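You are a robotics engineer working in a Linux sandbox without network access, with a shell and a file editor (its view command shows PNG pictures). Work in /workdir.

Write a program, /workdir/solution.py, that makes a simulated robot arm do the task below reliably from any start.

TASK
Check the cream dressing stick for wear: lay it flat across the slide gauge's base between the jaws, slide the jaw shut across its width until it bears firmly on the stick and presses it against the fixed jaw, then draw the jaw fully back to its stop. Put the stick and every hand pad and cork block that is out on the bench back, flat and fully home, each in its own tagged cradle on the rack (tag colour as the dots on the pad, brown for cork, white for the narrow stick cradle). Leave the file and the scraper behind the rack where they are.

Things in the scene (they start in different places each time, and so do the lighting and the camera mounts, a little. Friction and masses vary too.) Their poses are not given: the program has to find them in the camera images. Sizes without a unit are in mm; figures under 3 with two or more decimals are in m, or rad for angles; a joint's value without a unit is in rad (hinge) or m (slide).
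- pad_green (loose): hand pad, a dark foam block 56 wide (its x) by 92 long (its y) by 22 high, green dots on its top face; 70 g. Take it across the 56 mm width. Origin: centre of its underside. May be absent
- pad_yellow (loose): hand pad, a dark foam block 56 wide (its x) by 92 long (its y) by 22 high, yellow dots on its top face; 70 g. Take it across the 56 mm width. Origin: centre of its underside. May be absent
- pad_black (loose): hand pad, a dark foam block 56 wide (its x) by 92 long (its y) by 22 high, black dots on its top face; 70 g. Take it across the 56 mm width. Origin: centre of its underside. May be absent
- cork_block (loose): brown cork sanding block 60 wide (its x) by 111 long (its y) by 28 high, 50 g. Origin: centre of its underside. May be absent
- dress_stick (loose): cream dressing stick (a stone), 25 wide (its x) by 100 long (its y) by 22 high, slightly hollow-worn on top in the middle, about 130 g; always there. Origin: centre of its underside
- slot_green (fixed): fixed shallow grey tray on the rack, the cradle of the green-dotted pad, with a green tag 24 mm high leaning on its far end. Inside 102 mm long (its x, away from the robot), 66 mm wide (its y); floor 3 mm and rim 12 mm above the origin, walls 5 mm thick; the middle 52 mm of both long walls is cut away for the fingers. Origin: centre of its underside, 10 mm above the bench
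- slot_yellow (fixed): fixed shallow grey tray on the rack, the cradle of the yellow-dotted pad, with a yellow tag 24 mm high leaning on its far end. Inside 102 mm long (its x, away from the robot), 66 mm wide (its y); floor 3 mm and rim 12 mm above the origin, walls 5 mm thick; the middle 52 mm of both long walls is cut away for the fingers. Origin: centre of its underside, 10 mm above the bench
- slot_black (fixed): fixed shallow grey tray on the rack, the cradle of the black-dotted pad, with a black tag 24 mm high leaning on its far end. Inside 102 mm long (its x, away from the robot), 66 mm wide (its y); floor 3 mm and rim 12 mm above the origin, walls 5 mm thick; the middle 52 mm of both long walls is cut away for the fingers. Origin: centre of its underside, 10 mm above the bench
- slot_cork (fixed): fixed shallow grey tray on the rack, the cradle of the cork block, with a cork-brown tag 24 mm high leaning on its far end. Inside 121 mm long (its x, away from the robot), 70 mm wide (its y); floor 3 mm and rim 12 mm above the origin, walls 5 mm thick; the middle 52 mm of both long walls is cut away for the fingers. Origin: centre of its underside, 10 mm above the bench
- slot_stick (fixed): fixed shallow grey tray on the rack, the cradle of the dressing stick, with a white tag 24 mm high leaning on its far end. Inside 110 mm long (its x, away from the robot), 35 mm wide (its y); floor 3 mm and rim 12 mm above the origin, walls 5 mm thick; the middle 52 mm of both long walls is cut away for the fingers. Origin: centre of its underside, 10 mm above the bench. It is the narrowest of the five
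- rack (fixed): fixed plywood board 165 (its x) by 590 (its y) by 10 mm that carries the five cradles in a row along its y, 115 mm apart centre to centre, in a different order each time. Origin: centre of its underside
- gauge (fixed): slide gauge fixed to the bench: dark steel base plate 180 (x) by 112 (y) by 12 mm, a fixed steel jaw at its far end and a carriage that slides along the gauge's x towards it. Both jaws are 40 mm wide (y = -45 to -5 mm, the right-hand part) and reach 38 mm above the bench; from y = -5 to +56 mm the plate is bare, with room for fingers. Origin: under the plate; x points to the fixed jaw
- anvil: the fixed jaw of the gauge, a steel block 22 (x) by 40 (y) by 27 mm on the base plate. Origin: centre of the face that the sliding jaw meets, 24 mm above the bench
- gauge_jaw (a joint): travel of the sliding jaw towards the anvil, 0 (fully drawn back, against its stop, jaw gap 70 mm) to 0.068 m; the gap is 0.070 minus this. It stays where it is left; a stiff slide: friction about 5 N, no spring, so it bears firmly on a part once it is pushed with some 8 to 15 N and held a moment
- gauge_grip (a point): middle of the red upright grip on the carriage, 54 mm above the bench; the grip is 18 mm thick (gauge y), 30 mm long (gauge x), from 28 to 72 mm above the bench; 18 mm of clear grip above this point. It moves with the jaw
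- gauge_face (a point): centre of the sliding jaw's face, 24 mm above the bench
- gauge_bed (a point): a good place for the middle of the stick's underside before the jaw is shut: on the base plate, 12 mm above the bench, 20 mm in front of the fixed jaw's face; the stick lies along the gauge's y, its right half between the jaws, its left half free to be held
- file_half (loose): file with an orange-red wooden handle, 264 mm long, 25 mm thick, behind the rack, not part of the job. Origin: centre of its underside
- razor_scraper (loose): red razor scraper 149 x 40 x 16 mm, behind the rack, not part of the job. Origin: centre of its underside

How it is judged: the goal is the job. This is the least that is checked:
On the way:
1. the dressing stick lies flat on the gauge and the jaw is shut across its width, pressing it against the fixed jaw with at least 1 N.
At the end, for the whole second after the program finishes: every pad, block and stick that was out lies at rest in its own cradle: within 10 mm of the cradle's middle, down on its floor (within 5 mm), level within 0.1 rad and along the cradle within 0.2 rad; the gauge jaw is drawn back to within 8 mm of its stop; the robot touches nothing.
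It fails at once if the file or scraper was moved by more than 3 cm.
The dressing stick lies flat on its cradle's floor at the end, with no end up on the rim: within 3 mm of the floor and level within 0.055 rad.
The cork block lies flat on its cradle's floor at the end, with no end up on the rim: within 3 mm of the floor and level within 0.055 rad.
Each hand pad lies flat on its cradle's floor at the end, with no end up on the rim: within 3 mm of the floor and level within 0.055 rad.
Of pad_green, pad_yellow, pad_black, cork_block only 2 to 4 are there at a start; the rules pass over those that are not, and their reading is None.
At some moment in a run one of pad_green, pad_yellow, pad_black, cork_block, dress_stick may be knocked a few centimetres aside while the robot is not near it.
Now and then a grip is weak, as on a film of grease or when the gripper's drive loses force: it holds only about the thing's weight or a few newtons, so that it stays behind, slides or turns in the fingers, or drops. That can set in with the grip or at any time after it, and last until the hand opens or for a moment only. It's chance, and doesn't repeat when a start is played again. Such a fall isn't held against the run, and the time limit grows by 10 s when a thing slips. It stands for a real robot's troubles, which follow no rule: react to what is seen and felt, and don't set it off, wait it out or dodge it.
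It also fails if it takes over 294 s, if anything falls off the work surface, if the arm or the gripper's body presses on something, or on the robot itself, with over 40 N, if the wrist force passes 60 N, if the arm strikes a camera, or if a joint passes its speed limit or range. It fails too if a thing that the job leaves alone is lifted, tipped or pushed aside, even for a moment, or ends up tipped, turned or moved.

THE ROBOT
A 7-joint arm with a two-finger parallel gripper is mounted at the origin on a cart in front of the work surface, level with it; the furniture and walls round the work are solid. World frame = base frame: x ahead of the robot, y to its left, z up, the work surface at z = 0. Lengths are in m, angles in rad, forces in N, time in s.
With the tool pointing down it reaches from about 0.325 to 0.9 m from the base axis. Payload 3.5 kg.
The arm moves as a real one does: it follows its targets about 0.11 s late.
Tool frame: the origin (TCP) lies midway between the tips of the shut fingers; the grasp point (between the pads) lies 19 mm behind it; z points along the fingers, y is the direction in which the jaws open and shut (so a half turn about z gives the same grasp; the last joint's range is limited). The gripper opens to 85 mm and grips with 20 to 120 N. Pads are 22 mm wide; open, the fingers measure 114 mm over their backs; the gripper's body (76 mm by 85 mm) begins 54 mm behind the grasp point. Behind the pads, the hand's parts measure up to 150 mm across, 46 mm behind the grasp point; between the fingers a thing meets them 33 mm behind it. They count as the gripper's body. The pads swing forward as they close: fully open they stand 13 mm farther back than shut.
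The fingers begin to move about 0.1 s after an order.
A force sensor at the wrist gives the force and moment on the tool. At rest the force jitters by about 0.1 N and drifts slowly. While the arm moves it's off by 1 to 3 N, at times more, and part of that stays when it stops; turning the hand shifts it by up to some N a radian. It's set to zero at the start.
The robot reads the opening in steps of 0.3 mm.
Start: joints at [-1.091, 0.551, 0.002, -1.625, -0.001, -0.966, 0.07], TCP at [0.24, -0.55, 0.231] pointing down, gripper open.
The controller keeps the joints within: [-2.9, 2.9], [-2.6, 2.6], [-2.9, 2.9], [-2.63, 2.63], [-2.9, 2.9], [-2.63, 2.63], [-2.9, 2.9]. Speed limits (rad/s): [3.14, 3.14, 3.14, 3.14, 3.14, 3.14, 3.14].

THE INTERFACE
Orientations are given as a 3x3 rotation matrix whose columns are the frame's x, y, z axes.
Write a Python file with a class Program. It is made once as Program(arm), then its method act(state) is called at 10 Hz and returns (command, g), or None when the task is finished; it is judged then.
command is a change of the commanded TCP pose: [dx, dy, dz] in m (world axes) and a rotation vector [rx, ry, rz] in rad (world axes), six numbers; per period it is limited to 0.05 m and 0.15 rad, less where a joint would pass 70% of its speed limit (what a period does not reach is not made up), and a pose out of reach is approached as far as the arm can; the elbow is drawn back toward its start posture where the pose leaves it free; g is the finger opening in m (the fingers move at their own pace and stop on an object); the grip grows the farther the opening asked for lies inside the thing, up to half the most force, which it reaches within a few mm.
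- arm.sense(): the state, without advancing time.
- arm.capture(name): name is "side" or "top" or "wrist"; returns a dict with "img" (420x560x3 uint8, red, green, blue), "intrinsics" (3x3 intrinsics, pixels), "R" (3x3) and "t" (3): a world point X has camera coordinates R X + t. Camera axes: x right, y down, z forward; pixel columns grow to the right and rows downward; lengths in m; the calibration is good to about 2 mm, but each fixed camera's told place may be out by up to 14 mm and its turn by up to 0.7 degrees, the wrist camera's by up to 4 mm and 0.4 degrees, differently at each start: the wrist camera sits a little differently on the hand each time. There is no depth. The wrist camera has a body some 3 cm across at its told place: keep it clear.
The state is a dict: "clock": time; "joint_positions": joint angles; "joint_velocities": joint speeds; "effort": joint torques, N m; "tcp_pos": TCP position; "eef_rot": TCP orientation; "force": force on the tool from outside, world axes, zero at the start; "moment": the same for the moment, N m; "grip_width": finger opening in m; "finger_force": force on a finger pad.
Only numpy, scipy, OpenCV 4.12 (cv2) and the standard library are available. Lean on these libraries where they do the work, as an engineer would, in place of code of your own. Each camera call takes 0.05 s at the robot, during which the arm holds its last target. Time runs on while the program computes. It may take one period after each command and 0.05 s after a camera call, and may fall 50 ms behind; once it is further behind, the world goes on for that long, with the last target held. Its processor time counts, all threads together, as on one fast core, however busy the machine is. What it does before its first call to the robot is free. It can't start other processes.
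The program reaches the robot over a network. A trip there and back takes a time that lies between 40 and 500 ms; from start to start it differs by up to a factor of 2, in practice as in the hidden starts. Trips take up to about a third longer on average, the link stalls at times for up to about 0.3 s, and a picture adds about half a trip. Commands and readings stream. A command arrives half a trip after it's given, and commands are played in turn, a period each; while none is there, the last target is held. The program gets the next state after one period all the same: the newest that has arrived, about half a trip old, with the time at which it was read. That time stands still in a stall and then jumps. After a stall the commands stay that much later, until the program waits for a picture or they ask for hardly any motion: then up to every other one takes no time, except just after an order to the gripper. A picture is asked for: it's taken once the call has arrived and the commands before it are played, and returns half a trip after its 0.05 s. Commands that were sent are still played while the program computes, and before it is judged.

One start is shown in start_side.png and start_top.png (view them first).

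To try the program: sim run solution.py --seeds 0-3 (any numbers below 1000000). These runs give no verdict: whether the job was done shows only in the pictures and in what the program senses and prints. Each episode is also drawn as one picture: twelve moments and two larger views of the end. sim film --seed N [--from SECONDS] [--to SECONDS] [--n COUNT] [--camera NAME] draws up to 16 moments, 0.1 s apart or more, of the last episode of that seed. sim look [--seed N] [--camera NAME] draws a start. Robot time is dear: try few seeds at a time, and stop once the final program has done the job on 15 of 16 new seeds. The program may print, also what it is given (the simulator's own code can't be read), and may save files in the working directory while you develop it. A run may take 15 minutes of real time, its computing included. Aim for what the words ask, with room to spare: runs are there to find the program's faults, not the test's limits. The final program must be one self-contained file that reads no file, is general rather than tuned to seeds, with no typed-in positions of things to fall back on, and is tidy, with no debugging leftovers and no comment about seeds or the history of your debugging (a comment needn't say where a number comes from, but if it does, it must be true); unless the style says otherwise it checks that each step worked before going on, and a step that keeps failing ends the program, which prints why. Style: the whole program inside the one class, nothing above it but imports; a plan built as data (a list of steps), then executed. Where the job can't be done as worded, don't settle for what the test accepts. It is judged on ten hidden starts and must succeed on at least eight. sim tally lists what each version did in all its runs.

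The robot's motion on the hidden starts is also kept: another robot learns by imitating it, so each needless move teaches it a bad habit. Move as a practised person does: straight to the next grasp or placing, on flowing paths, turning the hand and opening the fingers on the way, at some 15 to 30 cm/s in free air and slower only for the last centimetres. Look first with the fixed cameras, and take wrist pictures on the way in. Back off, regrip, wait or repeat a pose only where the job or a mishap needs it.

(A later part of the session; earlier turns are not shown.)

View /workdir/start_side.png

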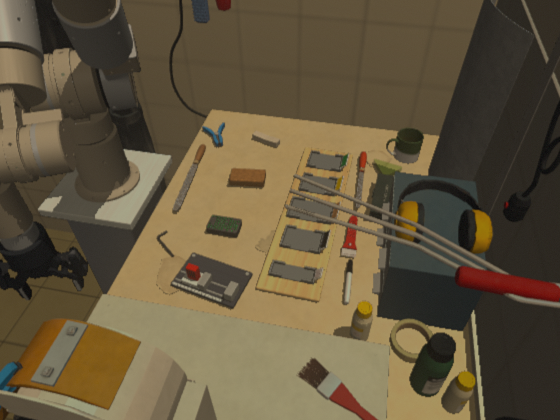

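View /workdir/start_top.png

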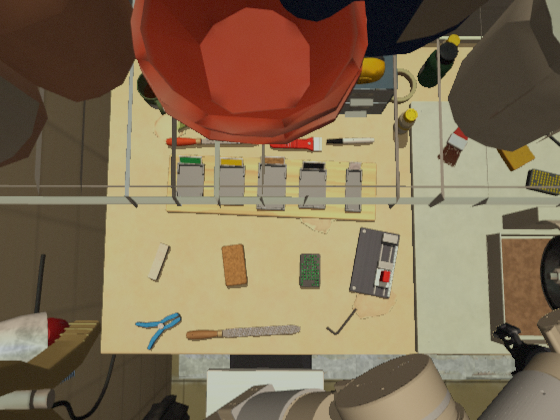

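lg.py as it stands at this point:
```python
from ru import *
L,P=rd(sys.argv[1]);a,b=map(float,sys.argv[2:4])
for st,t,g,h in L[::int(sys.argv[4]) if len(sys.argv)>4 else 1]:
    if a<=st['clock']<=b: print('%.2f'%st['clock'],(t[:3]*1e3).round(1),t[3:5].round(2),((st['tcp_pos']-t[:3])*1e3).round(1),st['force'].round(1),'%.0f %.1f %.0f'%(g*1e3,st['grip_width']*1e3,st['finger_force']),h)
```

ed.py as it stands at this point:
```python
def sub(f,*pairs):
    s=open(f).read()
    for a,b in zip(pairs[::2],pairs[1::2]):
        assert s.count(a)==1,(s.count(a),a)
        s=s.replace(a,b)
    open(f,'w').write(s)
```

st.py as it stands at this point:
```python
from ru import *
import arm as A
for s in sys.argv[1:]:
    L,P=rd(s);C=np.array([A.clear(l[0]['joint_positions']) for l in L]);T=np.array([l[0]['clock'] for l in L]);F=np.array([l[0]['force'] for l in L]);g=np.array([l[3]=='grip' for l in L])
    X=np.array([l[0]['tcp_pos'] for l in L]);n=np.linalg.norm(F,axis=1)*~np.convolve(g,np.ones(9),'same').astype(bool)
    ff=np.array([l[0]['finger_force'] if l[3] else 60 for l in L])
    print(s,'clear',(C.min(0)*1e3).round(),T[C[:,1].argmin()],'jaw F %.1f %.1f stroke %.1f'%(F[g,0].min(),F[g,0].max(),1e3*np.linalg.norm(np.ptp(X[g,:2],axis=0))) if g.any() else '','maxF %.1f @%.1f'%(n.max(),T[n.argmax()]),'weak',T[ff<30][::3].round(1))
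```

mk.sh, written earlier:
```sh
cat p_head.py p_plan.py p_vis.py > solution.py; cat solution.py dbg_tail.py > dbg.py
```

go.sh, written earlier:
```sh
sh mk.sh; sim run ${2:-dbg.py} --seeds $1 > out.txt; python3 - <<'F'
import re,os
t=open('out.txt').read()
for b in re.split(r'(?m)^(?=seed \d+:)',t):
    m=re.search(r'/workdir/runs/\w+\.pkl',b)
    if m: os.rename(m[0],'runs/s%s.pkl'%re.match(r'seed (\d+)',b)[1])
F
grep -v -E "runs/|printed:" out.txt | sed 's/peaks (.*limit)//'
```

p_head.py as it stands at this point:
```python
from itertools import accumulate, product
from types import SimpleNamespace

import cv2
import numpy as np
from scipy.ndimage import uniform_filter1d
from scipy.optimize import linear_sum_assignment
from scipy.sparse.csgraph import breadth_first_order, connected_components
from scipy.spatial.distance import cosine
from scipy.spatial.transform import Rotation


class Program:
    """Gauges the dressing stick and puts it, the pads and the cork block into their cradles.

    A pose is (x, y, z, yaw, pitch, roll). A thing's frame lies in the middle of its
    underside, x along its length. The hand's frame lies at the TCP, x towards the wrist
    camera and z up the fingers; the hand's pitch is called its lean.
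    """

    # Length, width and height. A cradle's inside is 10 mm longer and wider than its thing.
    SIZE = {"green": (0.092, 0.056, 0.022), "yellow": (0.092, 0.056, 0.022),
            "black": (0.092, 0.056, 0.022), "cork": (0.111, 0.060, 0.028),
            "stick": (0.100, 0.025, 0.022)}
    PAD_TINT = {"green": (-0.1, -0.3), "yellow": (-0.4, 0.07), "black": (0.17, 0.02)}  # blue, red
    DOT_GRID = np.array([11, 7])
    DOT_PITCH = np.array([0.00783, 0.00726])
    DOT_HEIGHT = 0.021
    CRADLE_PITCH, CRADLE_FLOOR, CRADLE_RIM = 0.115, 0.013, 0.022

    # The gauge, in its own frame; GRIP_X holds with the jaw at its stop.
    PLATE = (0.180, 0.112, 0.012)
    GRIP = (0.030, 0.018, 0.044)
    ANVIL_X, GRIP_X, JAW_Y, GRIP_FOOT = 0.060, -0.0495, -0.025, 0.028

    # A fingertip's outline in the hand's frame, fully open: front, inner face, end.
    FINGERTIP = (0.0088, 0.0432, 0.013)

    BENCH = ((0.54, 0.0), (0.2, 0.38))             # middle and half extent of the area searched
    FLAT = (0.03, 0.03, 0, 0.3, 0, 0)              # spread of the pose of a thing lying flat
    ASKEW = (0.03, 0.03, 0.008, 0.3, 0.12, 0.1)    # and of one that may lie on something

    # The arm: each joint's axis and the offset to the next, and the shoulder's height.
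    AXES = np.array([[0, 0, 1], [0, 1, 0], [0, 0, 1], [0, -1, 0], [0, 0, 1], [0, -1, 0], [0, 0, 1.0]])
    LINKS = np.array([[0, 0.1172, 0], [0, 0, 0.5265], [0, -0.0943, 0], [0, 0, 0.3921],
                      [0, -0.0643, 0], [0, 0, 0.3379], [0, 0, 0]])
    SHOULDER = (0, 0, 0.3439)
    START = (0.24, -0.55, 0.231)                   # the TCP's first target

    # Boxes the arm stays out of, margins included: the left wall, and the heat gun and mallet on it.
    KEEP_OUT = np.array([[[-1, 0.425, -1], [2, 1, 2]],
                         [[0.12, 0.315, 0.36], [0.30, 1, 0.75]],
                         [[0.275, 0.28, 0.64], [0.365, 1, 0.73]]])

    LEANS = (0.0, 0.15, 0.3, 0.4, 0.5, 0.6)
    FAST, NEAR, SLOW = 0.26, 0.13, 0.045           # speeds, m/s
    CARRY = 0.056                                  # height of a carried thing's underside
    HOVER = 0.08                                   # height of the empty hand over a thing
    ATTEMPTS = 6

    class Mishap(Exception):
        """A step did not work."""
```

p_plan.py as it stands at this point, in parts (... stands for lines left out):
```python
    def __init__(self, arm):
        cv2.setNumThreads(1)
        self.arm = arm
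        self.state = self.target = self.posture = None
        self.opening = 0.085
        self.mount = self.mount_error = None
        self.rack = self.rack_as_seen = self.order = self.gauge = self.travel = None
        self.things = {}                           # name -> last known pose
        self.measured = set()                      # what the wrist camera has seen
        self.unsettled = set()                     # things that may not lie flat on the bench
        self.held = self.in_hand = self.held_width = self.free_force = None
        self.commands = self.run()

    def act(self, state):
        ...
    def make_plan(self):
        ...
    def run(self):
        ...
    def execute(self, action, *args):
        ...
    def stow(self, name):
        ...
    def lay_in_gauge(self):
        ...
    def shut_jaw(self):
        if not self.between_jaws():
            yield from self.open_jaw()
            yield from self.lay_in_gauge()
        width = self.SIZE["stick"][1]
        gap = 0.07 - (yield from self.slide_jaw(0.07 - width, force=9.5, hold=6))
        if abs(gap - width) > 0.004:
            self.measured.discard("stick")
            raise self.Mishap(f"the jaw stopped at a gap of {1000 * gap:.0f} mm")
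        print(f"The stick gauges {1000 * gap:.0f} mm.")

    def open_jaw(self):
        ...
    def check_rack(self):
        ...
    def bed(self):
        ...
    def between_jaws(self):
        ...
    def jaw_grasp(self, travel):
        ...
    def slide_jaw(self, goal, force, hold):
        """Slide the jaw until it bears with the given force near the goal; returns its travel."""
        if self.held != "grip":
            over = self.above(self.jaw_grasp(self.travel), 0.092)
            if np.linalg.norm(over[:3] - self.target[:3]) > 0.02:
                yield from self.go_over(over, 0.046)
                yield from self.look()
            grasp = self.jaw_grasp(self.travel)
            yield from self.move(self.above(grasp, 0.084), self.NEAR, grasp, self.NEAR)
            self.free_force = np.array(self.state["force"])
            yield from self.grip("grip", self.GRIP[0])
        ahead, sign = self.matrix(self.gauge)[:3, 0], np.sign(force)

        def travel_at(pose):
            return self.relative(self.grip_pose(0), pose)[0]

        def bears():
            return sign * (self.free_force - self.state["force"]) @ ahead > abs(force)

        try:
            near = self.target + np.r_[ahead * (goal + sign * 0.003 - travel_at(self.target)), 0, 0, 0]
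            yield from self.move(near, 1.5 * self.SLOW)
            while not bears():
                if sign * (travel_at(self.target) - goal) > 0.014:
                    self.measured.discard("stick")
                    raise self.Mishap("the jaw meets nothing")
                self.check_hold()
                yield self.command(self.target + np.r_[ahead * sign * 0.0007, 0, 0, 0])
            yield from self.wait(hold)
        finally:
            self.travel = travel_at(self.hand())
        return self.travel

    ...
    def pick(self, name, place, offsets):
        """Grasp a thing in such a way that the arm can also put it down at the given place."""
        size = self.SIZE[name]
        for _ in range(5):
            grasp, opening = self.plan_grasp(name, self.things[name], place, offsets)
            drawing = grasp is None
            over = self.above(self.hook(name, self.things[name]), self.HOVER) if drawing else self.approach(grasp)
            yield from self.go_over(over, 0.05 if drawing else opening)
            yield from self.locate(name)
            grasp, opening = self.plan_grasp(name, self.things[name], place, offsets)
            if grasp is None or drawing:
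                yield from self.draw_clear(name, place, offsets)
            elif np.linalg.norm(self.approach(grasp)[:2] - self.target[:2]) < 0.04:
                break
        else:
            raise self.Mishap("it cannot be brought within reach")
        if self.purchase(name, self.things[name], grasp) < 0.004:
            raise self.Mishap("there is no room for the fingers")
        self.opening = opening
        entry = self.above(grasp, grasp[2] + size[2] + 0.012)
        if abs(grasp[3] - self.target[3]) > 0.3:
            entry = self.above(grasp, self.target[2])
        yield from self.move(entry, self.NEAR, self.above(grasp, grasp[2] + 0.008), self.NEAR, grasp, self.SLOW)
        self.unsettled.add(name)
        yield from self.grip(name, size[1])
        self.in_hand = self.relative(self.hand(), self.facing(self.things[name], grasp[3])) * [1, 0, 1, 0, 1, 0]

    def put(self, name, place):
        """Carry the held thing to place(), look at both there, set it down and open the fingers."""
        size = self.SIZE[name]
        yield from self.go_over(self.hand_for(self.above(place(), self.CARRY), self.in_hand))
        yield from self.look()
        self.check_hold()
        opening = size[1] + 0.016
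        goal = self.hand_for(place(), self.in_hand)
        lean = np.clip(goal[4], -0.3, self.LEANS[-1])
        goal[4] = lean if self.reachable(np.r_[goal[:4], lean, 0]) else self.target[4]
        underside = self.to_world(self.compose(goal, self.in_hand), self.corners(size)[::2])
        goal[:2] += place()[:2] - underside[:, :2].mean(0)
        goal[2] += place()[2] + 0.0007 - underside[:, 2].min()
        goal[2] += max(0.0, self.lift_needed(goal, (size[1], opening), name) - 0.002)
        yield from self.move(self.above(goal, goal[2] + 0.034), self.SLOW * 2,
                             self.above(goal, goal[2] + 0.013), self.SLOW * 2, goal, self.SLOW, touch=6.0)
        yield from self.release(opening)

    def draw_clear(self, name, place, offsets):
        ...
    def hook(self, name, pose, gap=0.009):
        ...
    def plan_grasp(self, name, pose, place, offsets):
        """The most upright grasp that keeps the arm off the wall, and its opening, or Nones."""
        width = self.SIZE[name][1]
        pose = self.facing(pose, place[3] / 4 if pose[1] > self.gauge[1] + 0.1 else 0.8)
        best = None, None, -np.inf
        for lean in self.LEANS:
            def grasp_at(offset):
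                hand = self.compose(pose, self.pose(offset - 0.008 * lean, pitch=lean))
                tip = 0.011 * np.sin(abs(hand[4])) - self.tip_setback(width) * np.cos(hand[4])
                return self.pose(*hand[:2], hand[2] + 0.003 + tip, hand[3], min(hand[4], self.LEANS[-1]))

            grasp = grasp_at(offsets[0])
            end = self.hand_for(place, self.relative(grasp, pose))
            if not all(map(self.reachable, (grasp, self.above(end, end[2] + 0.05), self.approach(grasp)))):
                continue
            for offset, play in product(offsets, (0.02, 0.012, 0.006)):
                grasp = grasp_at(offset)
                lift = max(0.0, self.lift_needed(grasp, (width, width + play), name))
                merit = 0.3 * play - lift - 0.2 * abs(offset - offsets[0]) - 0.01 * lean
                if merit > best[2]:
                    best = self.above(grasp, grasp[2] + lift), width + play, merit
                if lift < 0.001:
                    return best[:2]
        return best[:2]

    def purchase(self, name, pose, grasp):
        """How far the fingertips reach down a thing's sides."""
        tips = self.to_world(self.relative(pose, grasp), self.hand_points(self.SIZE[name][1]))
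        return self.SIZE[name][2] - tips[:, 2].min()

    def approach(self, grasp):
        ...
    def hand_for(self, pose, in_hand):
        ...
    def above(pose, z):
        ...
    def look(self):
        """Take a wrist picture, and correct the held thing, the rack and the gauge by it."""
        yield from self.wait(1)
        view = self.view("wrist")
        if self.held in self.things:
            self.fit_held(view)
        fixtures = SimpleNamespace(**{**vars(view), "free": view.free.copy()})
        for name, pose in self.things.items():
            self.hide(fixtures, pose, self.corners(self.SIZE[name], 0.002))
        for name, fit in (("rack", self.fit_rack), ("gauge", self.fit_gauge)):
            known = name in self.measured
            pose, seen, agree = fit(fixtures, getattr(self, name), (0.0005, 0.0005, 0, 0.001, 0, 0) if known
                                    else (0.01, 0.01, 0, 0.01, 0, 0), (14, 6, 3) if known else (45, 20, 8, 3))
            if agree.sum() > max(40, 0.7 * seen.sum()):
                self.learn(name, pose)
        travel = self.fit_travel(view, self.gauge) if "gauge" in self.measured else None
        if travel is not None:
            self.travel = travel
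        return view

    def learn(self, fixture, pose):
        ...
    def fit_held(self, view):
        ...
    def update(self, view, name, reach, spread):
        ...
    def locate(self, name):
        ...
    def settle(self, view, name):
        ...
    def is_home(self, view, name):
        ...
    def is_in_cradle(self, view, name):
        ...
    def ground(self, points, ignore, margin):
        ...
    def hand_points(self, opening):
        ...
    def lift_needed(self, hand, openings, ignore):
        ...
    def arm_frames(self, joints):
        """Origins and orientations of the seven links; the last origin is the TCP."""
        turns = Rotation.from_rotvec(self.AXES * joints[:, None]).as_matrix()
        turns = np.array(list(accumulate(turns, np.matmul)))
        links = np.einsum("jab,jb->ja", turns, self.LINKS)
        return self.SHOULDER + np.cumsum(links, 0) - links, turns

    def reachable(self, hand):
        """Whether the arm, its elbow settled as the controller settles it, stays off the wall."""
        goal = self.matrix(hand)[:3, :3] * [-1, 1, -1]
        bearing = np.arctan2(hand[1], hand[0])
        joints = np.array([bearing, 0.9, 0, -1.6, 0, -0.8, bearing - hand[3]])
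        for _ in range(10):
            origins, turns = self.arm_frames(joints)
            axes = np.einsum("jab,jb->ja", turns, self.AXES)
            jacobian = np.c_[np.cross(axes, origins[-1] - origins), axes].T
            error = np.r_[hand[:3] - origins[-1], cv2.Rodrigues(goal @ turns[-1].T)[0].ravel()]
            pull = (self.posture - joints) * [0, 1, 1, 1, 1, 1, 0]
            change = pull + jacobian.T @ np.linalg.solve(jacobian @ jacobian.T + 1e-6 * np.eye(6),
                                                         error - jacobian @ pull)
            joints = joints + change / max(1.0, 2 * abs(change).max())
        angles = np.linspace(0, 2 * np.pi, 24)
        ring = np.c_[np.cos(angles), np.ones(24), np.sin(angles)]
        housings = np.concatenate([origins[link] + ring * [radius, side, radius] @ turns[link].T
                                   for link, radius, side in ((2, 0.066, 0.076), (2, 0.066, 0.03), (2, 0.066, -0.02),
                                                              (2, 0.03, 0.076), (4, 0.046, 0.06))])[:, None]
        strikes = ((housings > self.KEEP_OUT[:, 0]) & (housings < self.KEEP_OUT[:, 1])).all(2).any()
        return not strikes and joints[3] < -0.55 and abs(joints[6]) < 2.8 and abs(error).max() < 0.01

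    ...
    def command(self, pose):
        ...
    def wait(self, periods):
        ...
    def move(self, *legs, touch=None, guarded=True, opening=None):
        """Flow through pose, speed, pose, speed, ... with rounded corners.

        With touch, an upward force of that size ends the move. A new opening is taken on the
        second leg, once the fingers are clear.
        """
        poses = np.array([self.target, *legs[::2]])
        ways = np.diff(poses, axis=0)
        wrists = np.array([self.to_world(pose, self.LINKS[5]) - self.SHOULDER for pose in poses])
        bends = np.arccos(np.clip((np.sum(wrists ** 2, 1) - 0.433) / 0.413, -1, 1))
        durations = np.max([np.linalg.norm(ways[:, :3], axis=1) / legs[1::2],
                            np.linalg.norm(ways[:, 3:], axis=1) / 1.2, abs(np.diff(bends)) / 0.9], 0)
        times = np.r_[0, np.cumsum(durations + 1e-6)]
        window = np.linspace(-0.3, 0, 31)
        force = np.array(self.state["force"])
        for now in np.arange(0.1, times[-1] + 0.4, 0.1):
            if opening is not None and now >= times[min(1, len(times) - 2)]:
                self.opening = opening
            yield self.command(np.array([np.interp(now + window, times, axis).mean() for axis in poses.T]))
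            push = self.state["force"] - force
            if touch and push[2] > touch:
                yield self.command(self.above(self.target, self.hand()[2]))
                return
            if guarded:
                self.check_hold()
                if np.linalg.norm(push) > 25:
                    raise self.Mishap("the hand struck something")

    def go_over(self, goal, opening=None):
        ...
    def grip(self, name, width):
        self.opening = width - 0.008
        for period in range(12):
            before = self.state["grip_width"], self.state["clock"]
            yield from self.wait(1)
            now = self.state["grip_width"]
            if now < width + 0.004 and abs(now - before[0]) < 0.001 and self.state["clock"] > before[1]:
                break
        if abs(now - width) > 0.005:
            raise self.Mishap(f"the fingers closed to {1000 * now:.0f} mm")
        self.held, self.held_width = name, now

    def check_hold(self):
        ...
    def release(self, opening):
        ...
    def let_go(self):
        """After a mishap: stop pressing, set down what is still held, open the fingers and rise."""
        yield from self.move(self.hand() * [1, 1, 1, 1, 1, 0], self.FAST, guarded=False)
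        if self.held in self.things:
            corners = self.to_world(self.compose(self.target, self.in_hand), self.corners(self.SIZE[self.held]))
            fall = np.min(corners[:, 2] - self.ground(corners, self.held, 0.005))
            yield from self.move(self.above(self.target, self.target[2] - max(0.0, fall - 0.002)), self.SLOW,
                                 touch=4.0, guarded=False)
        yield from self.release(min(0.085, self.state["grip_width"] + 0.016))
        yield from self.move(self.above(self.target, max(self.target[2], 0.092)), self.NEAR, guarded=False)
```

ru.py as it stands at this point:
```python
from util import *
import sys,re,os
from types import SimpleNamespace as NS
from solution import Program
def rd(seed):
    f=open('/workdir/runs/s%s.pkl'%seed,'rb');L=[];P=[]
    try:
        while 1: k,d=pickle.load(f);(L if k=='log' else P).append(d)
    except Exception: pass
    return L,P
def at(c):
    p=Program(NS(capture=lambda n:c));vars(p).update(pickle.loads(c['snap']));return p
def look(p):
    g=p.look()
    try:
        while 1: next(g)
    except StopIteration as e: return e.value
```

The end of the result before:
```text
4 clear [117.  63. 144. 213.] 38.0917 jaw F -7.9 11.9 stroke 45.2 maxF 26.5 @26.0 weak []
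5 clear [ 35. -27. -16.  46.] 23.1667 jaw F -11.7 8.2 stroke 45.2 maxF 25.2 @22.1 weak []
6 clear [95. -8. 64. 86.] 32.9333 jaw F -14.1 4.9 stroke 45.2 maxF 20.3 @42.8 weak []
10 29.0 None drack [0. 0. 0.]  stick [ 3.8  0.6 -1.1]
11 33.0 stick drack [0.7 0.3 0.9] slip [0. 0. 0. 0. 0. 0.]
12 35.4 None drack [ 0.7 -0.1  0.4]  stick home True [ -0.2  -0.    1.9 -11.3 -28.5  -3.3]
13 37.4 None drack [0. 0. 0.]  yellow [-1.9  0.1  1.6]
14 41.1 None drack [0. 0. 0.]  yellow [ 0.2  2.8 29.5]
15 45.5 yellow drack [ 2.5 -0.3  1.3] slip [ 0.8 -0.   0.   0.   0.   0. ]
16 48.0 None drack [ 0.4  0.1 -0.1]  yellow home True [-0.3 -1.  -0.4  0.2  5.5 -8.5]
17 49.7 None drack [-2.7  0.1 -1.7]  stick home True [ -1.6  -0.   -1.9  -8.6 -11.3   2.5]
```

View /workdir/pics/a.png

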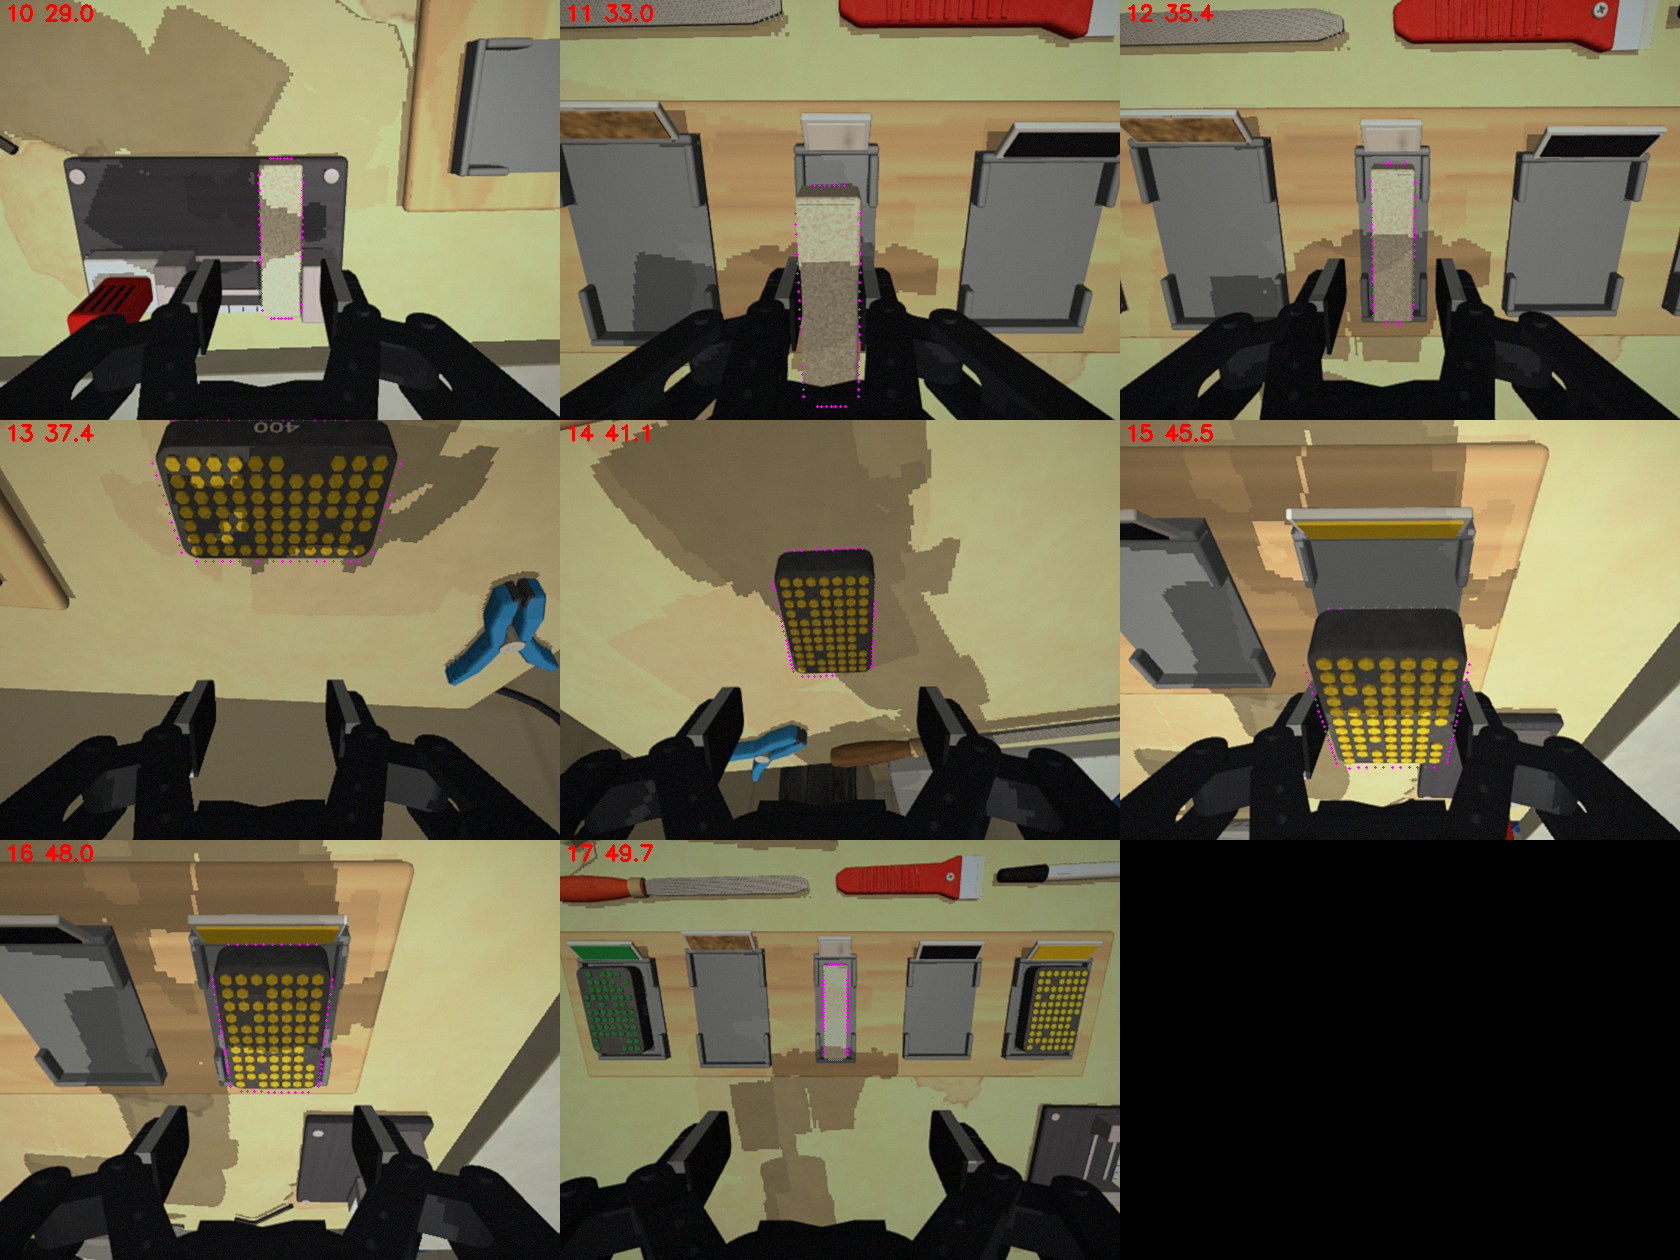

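```bash
cd /workdir; python3 lg.py 4 25.2 26.3; python3 lg.py 6 42.2 43.2; python3 lg.py 6 46.2 47.4; python3 - <<'E'
from ru import *
d=load('d0')[9]
ims=[]
for z in (.0,.1,.15,.2):
    r=[ortho(d[n],.7,1.1,-.45,.45,z,.001) for n in('top','side')]
    for o in r:o[::50,::3]=255
    ims+=r
save('a',grid(ims,2))
E
```

View /workdir/pics/a.png

```text
25.26 [ 650.6 -230.5   21.2] [-0.06 -0.06] [-0.8  0.6 21.4] [ 1.6 -0.3 -0.4] 45 44.9 0 None
25.36 [ 650.6 -230.5   19. ] [-0.06 -0.06] [-0.1  0.3 12.7] [ 2.2 -0.5 -0.1] 45 44.9 0 None
25.46 [ 650.6 -230.5   18.3] [-0.06 -0.06] [-0.1  0.2  6. ] [ 1.8 -0.7 -0.6] 45 44.9 0 None
25.56 [ 650.6 -230.5   18.3] [-0.06 -0.06] [-0.1  0.2  2.1] [ 1.8 -0.9 -0.3] 17 44.9 0 None
25.66 [ 650.6 -230.5   18.3] [-0.06 -0.06] [ 0.4 -0.   1.1] [ 1.8 -0.7 -0. ] 17 44.9 0 None
25.76 [ 650.6 -230.5   18.3] [-0.06 -0.06] [ 0.6 -0.   1. ] [ 2.  -0.8  0.2] 17 41.4 0 None
25.86 [ 650.6 -230.5   18.3] [-0.06 -0.06] [0.3 0.1 0.4] [ 1.9 -0.7  0.2] 17 26.6 0 None
25.96 [ 650.6 -230.5   18.3] [-0.06 -0.06] [ 0.8 -0.2  0.7] [ 2.3  1.7 26.4] 17 23.6 66 None
26.06 [ 650.6 -230.5   20.6] [-0.06 -0.06] [ 1.  -0.1 -1.6] [ 2.7 -0.5  3.2] 17 23.6 62 stick
26.16 [ 650.6 -230.5   27.1] [-0.06 -0.06] [ 0.9 -0.1 -8.1] [ 3.2 -0.6  3.6] 17 23.6 62 stick
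26.26 [ 650.6 -230.5   37.8] [-0.06 -0.06] [  0.2   0.1 -18.7] [ 2.1 -0.9 -1.2] 17 23.6 62 stick
42.27 [444.5 171.    4.3] [-0.17  0.5 ] [-1.2 -0.1  4.4] [-2.7  0.1  0.3] 76 76.1 0 None
42.38 [444.5 171.    4.3] [-0.17  0.5 ] [-0.4 -0.   1.5] [-2.2 -0.   0.8] 48 76.1 0 None
42.48 [444.5 171.    4.3] [-0.17  0.5 ] [ 0.2 -0.1  0.7] [-2.4  0.1  0.9] 48 76.1 0 None
42.58 [444.5 171.    4.3] [-0.17  0.5 ] [ 0.7 -0.2  0.7] [-2.2  0.1  0.5] 48 73.5 0 None
42.67 [444.5 171.    4.3] [-0.17  0.5 ] [ 0.6 -0.   0.7] [-2.1 -0.2  0.9] 48 59.5 0 None
42.77 [444.5 171.    4.3] [-0.17  0.5 ] [ 1.2 -0.1  1. ] [ 5.8  0.3 19.4] 48 54.7 69 None
42.88 [444.5 171.    6.6] [-0.17  0.5 ] [ 1.2 -0.  -1.2] [-0.  -0.6  8.9] 48 54.7 67 yellow
42.98 [444.5 171.   13.1] [-0.17  0.5 ] [ 1.2 -0.1 -7.7] [-0.3 -0.2  8.5] 48 54.7 67 yellow
43.08 [444.5 171.   23.8] [-0.17  0.5 ] [  1.2  -0.  -18.4] [-0.2 -0.2  4.3] 48 54.7 67 yellow
43.17 [444.5 171.   36.8] [-0.17  0.5 ] [ -0.3   0.1 -29.2] [-2.8  0.1 -0.9] 48 54.7 66 yellow
46.29 [ 650.1 -236.4   26.7] [-0.02  0.5 ] [ 0.1  1.  19.4] [-2.7 -0.3 -0. ] 48 54.7 66 yellow
46.39 [ 650.1 -236.4   22.7] [-0.02  0.5 ] [-0.3  0.9 14.4] [-2.4 -0.3 -0.2] 48 54.7 66 yellow
46.49 [ 650.1 -236.4   20.2] [-0.02  0.5 ] [-0.4  0.6 10.1] [-2.6 -0.3  0.2] 48 54.7 66 yellow
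46.59 [ 650.1 -236.4   19.2] [-0.02  0.5 ] [-0.2  0.4  6.4] [-2.4 -0.  -0. ] 48 54.7 66 yellow
46.69 [ 650.1 -236.4   19.1] [-0.02  0.5 ] [0.1 0.3 3.2] [-2.8 -0.1 -0. ] 48 54.7 66 yellow
46.79 [ 650.1 -236.4   19.1] [-0.02  0.5 ] [0.1 0.1 1.2] [-2.6 -0.3  0.1] 72 54.7 66 None
46.89 [ 650.1 -236.4   19.1] [-0.02  0.5 ] [ 0.2 -0.1  0.6] [-2.5 -0.3  0. ] 72 54.7 66 None
46.99 [ 650.1 -236.4   19.1] [-0.02  0.5 ] [ 0.3 -0.4  0.8] [-2.3 -0.4  0.8] 72 57.2 0 None
47.09 [ 650.1 -236.4   21.4] [-0.02  0.5 ] [ 0.4 -0.3 -1.4] [-2.5 -0.3  0.9] 72 70.8 0 None
47.19 [ 650.1 -236.4   27.9] [-0.02  0.5 ] [ 0.3 -0.1 -8. ] [-2.6 -0.5  0.5] 72 72.0 0 None
47.29 [ 650.1 -236.4   38.6] [-0.02  0.5 ] [  0.2   0.1 -18.8] [-2.6 -0.4  0.5] 72 72.0 0 None
47.39 [ 650.1 -236.4   51.6] [-0.02  0.5 ] [ -0.4   0.5 -29.8] [-3.  -0.  -0.1] 72 72.0 0 None
```

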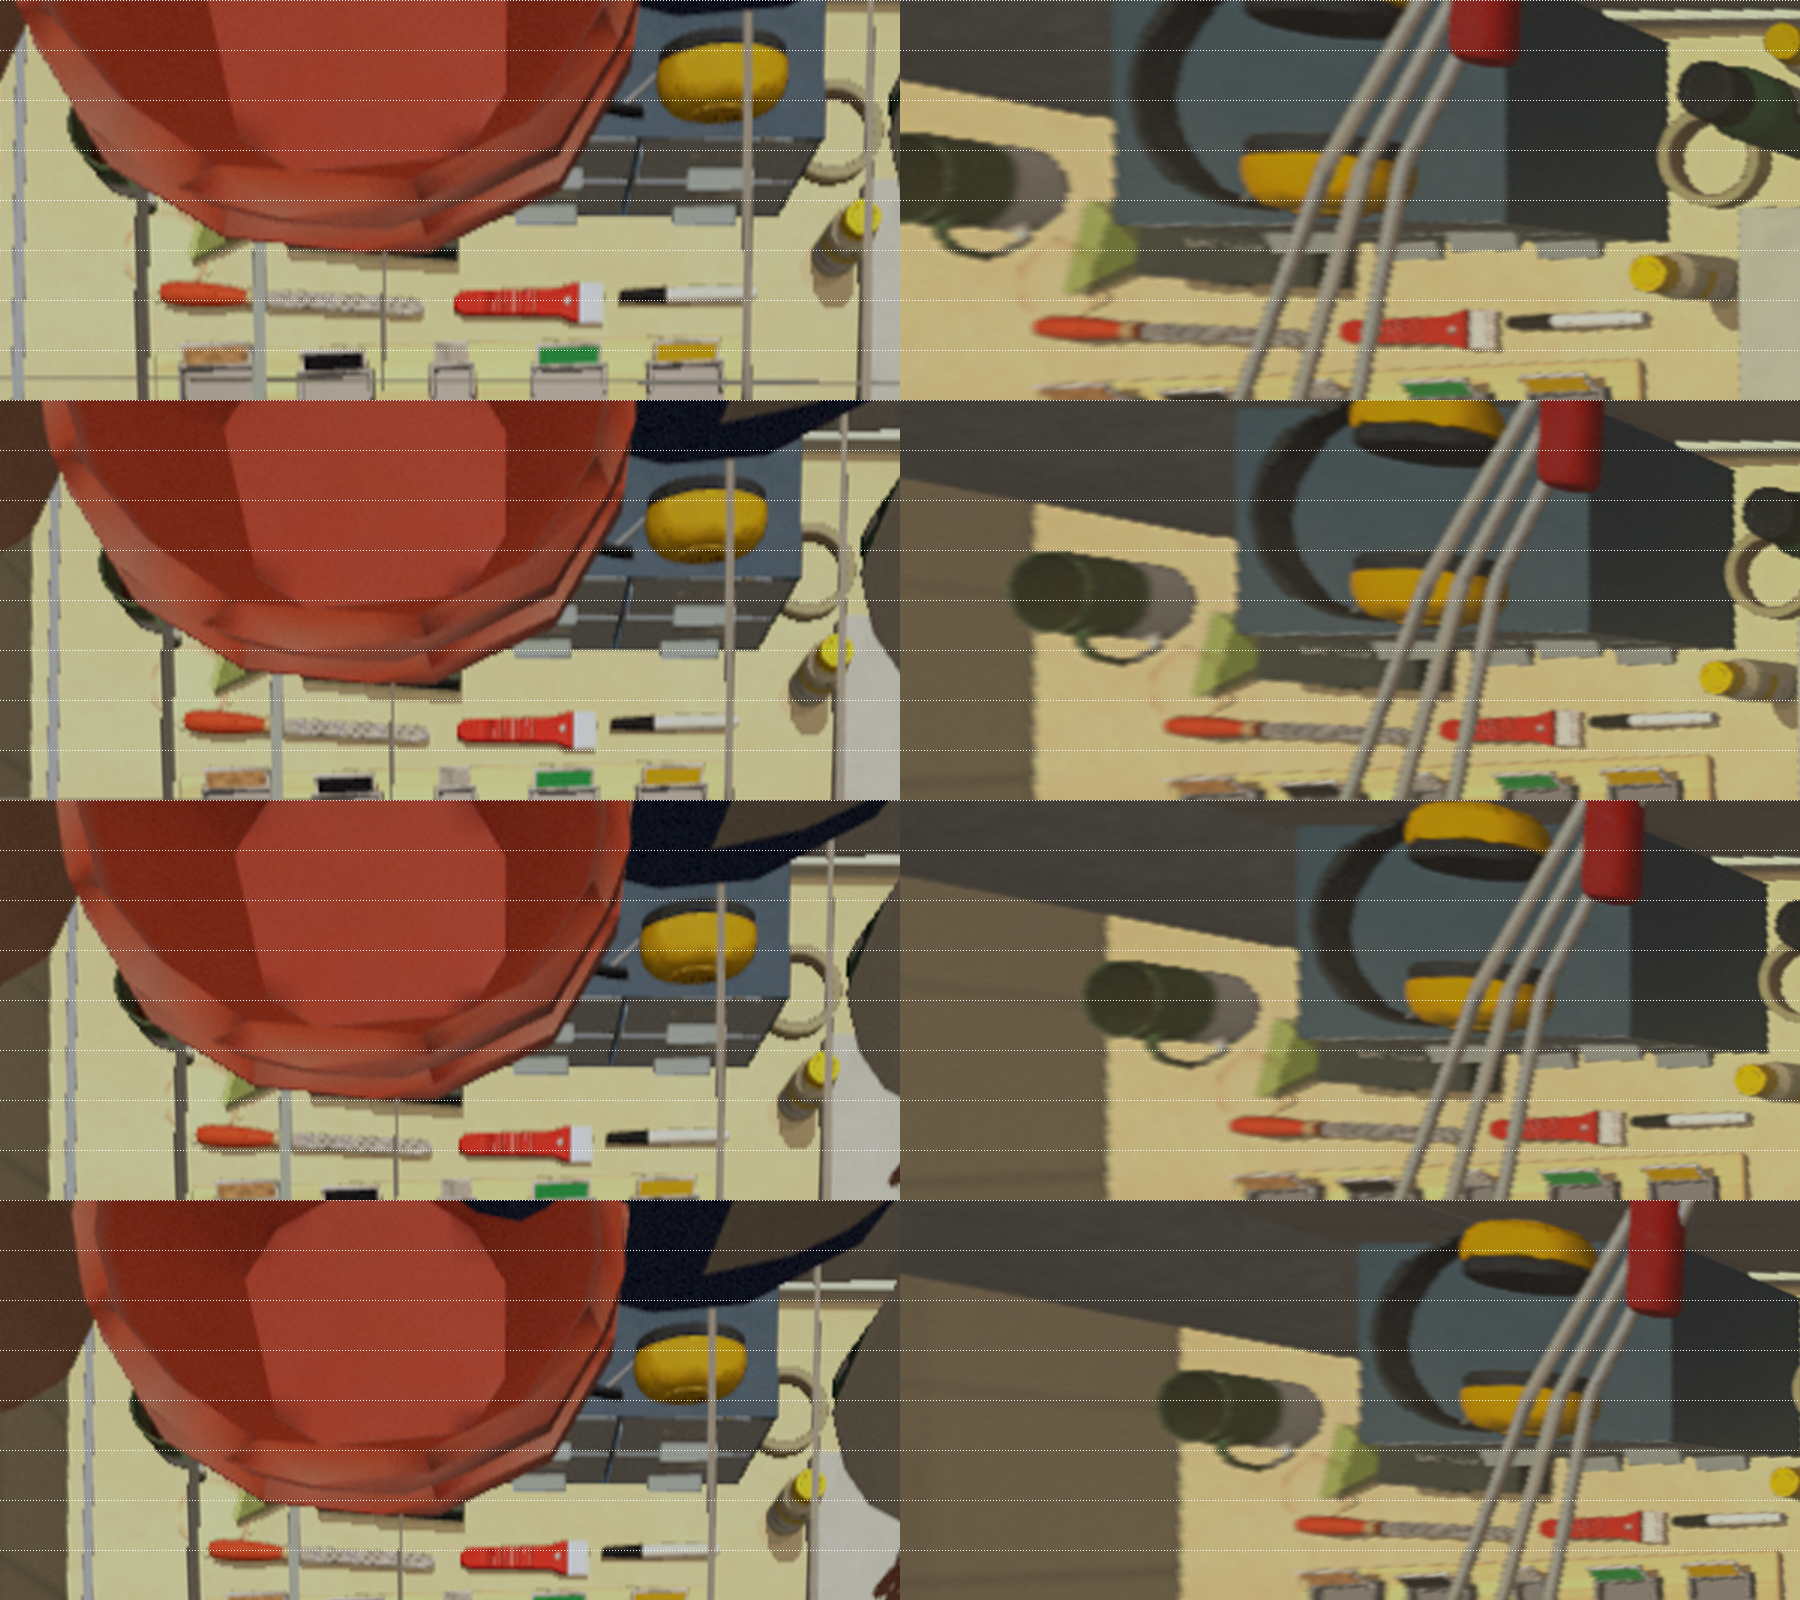

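```bash
cd /workdir; export OMP_NUM_THREADS=1; python3 - <<'E'
from ed import sub
sub('p_head.py','''margins included: the left wall, and the heat gun and mallet on it.''','''margins included: the left wall, the heat gun and the mallet
    # that hang on it at elbow height, the tool chest and the ear defenders on top of that.''','[0.365, 1, 0.73]]])','''[0.365, 1, 0.73]],
                         [[0.85, -0.35, 0], [2, 0.05, 0.23]],
                         [[0.87, -0.32, 0], [2, -0.17, 0.285]]])''','    LEANS = (0.0, 0.15, 0.3, 0.4, 0.5, 0.6)\n','''    # Grasps in order of preference: the lean, and a twist that the closing fingers give the thing.
    STANCES = ((0, 0), (0.15, 0), (0.3, 0), (0.4, 0), (0.5, 0), (0.6, 0),
               (0.5, -0.1), (0.6, -0.1), (0.5, -0.2), (0.6, -0.2))
    MAX_LEAN = 0.6
''')
s=open('p_plan.py').read()
a=s.index("        for lean in self.LEANS:");b=s.index("    def purchase")
s=s[:a]+'''
        def grasp_at(offset, lean, twist):
            hand = self.compose(pose, self.pose(offset - 0.008 * lean, yaw=twist, pitch=lean))
            tip = 0.011 * np.sin(abs(hand[4])) - self.tip_setback(width) * np.cos(hand[4])
            return self.pose(*hand[:2], hand[2] + 0.003 + tip, hand[3], min(hand[4], self.MAX_LEAN))

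        for lean, twist in self.STANCES:
            grasp = grasp_at(offsets[0], lean, twist)
            end = self.hand_for(place, self.squared(grasp, pose))
            turned = min(0.0, end[3] - grasp[3]) if lean < self.MAX_LEAN else 0.0
            if not (self.reachable(grasp) and self.reachable(self.above(end, self.HOVER), turned)
                    and self.reachable(end) and self.reachable(self.approach(grasp))):
                continue
            for offset, play in product(offsets, (0.02, 0.012, 0.006)):
                grasp, opening = grasp_at(offset, lean, twist), width + play + 0.02 * abs(twist)
                lift = max(0.0, self.lift_needed(grasp, (width, opening), name))
                merit = 0.3 * play - lift - 0.2 * abs(offset - offsets[0]) - 0.01 * (lean - twist)
                if merit > best[2]:
                    best = self.above(grasp, grasp[2] + lift), opening, merit
                if lift < 0.001:
                    return best[:2]
        return best[:2]

    def squared(self, hand, pose):
        """A thing's pose in the hand, once the fingers have centred it and squared it up."""
        return self.relative(hand, np.r_[pose[:3], hand[3], self.facing(pose, hand[3])[4], 0]) * [1, 0, 1, 0, 1, 0]

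'''+s[b:]
open('p_plan.py','w').write(s)
sub('p_plan.py','self.relative(self.hand(), self.facing(self.things[name], grasp[3])) * [1, 0, 1, 0, 1, 0]','self.squared(self.hand(), self.things[name])','self.LEANS[-1]','self.MAX_LEAN',
'''    def reachable(self, hand):
        """Whether the arm, its elbow settled as the controller settles it, stays off the wall."""
''','''    def reachable(self, hand, turned=0.0):
        """Whether the arm, its elbow settled as the controller settles it, is clear of KEEP_OUT.

        A hand that has just turned clockwise has swung the elbow to the left for a while.
        """
        posture = self.posture + [0, 0, 0.25 * turned, 0, 0, 0, 0]
''','(self.posture - joints)','(posture - joints)','(4, 0.046, 0.06))','(4, 0.046, 0.06), (4, 0.046, -0.02),\n                                                              (4, 0.046, -0.1))',
'''            over = self.above(self.hook(name, self.things[name]), self.HOVER) if drawing else self.approach(grasp)
''','''            over = self.approach(self.hook(name, self.things[name], -0.015) if drawing else grasp)
''',"        force = np.array(self.state[\"force\"])\n        for now","        for now",'self.state["force"] - force','self.state["force"] - self.free_force','push) > 25','push) > 30',
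'''        view = self.view("wrist")
        if self.held''','''        view = self.view("wrist")
        self.state = self.arm.sense()
        self.free_force = np.array(self.state["force"])
        if self.held''','''            self.free_force = np.array(self.state["force"])
            yield from self.grip("grip"''','''            yield from self.grip("grip"''',' = self.free_force = None',' = None\n        self.free_force = np.zeros(3)',
'''        self.opening = width - 0.008
        for period in''','''        self.opening = width
        yield from self.wait(2)
        self.opening = width - 0.008
        for _ in''','now < width + 0.004 and','now < width - 0.0005 and','abs(gap - width) > 0.004','abs(gap - width) > 0.005',
'print(f"The stick gauges {1000 * gap:.0f} mm.")','print(f"The jaw bears on the stick at a gap of about {1000 * gap:.0f} mm.")',
'''        yield from self.move(self.above(self.target, max(self.target[2], 0.092)), self.NEAR, guarded=False)''','''        yield from self.move(self.above(self.target, max(self.target[2], self.HOVER)), self.NEAR, guarded=False)''')
E
sh mk.sh; cat > t8.py <<'E'
from ru import *
import time
for d in load('d0'):
    p=Program(NS(capture=lambda n:d[n]));p.act(d['st']);t=time.time();print([(n[0],round(x[1].item(),2),(lambda g:g if g is None else (round(g[4].item(),2),round((g[3]-x[3]).item(),2)))(p.plan_grasp(n,x,p.bed() if n=='stick' else p.cradle(n),(0,))[0])) for n,x in sorted(p.things.items(),key=lambda a:-a[1][1])],p.plan_grasp('stick',p.bed()+[.007,0,0,0,0,0],p.cradle('stick'),(0,.008,.014))[0],'%.2f'%(time.time()-t))
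E
sed -i 's/NS(capture=lambda n:c))/NS(capture=lambda n:c,sense=lambda:c["st"]))/' ru.py; python3 t8.py; sh go.sh 1-4; python3 st.py 1 2 3 4
```

```text
[('s', 0.3, None), ('b', 0.09, (0.4, 0.0)), ('g', -0.13, (0.15, 0.0))] [ 0.4827 -0.3036  0.0198  1.7554  0.5     0.    ] 0.14
[('s', 0.3, None), ('c', 0.2, (0.6, -0.0)), ('y', 0.09, (0.5, 0.0)), ('b', -0.13, (0.0, 0.0))] [ 0.4953 -0.2857  0.0178  1.626   0.3     0.    ] 0.18
[('g', 0.3, None), ('y', 0.2, (0.6, -0.2)), ('s', 0.1, (0.5, 0.0)), ('b', -0.01, (0.0, -0.0)), ('c', -0.12, (0.3, 0.0))] [ 0.4997 -0.2961  0.0145  1.4163  0.      0.    ] 0.20
[('y', 0.28, None), ('c', 0.18, (0.6, -0.2)), ('s', -0.02, (0.0, -0.0)), ('g', -0.13, (0.3, 0.0))] [ 0.4847 -0.3125  0.0178  1.4071  0.3     0.    ] 0.16
[('g', 0.29, None), ('b', -0.02, (0.0, 0.0)), ('s', -0.11, (0.0, 0.0))] [ 0.4888 -0.2898  0.0198  1.6546  0.5     0.    ] 0.10
[('b', 0.3, None), ('y', 0.19, (0.6, -0.1)), ('g', 0.09, (0.4, 0.0)), ('c', -0.02, (0.0, 0.0)), ('s', -0.12, (0.0, 0.0))] [ 0.4787 -0.29    0.0145  1.4594  0.      0.    ] 0.18
[('y', 0.19, None), ('s', 0.09, (0.6, -0.2)), ('g', -0.02, (0.3, -0.0))] [ 0.4938 -0.2989  0.0145  1.5422  0.      0.    ] 0.19
[('s', 0.29, None), ('y', 0.08, (0.5, -0.0)), ('b', -0.12, (0.15, -0.0))] [ 0.4856 -0.2864  0.0145  1.5833  0.      0.    ] 0.11
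[('g', 0.28, None), ('b', 0.18, (0.5, -0.2)), ('s', 0.08, (0.3, 0.0)), ('y', -0.03, (0.15, 0.0))] [ 0.483  -0.3098  0.0145  1.6116  0.      0.    ] 0.20
[('c', 0.3, None), ('s', 0.19, (0.6, -0.0)), ('g', 0.09, (0.4, 0.0)), ('y', -0.01, (0.0, 0.0)), ('b', -0.12, (0.0, 0.0))] [ 0.4953 -0.3013  0.0145  1.4067  0.      0.    ] 0.13
[('c', 0.31, None), ('g', 0.2, (0.6, -0.2)), ('y', 0.1, (0.4, 0.0)), ('b', -0.0, (0.0, 0.0)), ('s', -0.11, (0.0, 0.0))] [ 0.4775 -0.2862  0.0178  1.6445  0.3     0.    ] 0.16
[('c', 0.29, None), ('b', 0.19, (0.6, -0.2)), ('y', 0.08, (0.5, -0.0)), ('s', -0.01, (0.0, 0.0)), ('g', -0.13, (0.15, 0.0))] [ 0.4763 -0.2973  0.0145  1.4308  0.      0.    ] 0.15
[('s', 0.3, None), ('b', 0.2, None), ('y', 0.09, (0.4, -0.0)), ('c', -0.01, (0.15, 0.0)), ('g', -0.12, (0.4, 0.0))] [ 0.4869 -0.2961  0.0145  1.6885  0.      0.    ] 0.17
[('g', 0.3, None), ('y', 0.2, (0.6, -0.2)), ('c', 0.09, (0.4, 0.0)), ('s', -0.01, (0.0, 0.0))] [ 0.4905 -0.2837  0.0145  1.4565  0.      0.    ] 0.18
[('y', 0.3, None), ('s', 0.18, (0.6, 0.0)), ('c', 0.08, (0.5, 0.0)), ('g', -0.03, (0.4, -0.0)), ('b', -0.12, (0.0, 0.0))] [ 0.4943 -0.3135  0.0188  1.7494  0.4     0.    ] 0.19
[('c', 0.09, (0.5, -0.0)), ('s', -0.02, (0.0, 0.0)), ('b', -0.11, (0.4, 0.0))] [ 0.4889 -0.3103  0.0145  1.4766  0.      0.    ] 0.08
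seed 1: stopped at 29.42 s: the force at the wrist passed 60 N (29.42 s, 0.68 s of it while the program computed)
  : {'wrist_N': 62.36, 'joint_speed': 0.7}
seed 2: ran (76.59 s, 1.32 s of it while the program computed)
  : {'wrist_N': 24.55, 'joint_speed': 0.51}
    The jaw bears on the stick at a gap of about 27 mm.
    35.4 s, stow stick: it slipped from the fingers
    53.2 s, stow yellow: it is not fully home
    Done: the stick is gauged and everything is in its cradle.
seed 3: ran (64.53 s, 0.92 s of it while the program computed)
  : {'wrist_N': 23.76, 'joint_speed': 0.48}
    The jaw bears on the stick at a gap of about 27 mm.
    39.6 s, stow cork: it is not fully home
    Done: the stick is gauged and everything is in its cradle.
seed 4: ran (70.73 s, 1.52 s of it while the program computed)
  : {'wrist_N': 27.54, 'joint_speed': 0.47}
    The jaw bears on the stick at a gap of about 27 mm.
    60.0 s, stow black: it is not fully home
    Done: the stick is gauged and everything is in its cradle.
seed 1 drawn, picture: /workdir/pics/film_31_1.png
seed 2 drawn, picture: /workdir/pics/film_31_2.png
seed 3 drawn, picture: /workdir/pics/film_31_3.png
seed 4 drawn, picture: /workdir/pics/film_31_4.png
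4 run
1 clear [ 65. -24.  13.  58.] 27.8667  maxF 59.6 @29.3 weak []
2 clear [76. -5. 61. 95.] 47.0917 jaw F -12.1 6.1 stroke 45.1 maxF 23.2 @51.9 weak [34.8 35.1]
3 clear [77. -8. 37. 92.] 27.325 jaw F -14.1 7.0 stroke 45.2 maxF 23.5 @38.2 weak []
4 clear [87.  2. 66. 89.] 53.7583 jaw F -9.3 11.1 stroke 45.2 maxF 27.5 @21.2 weak [28.9]
```

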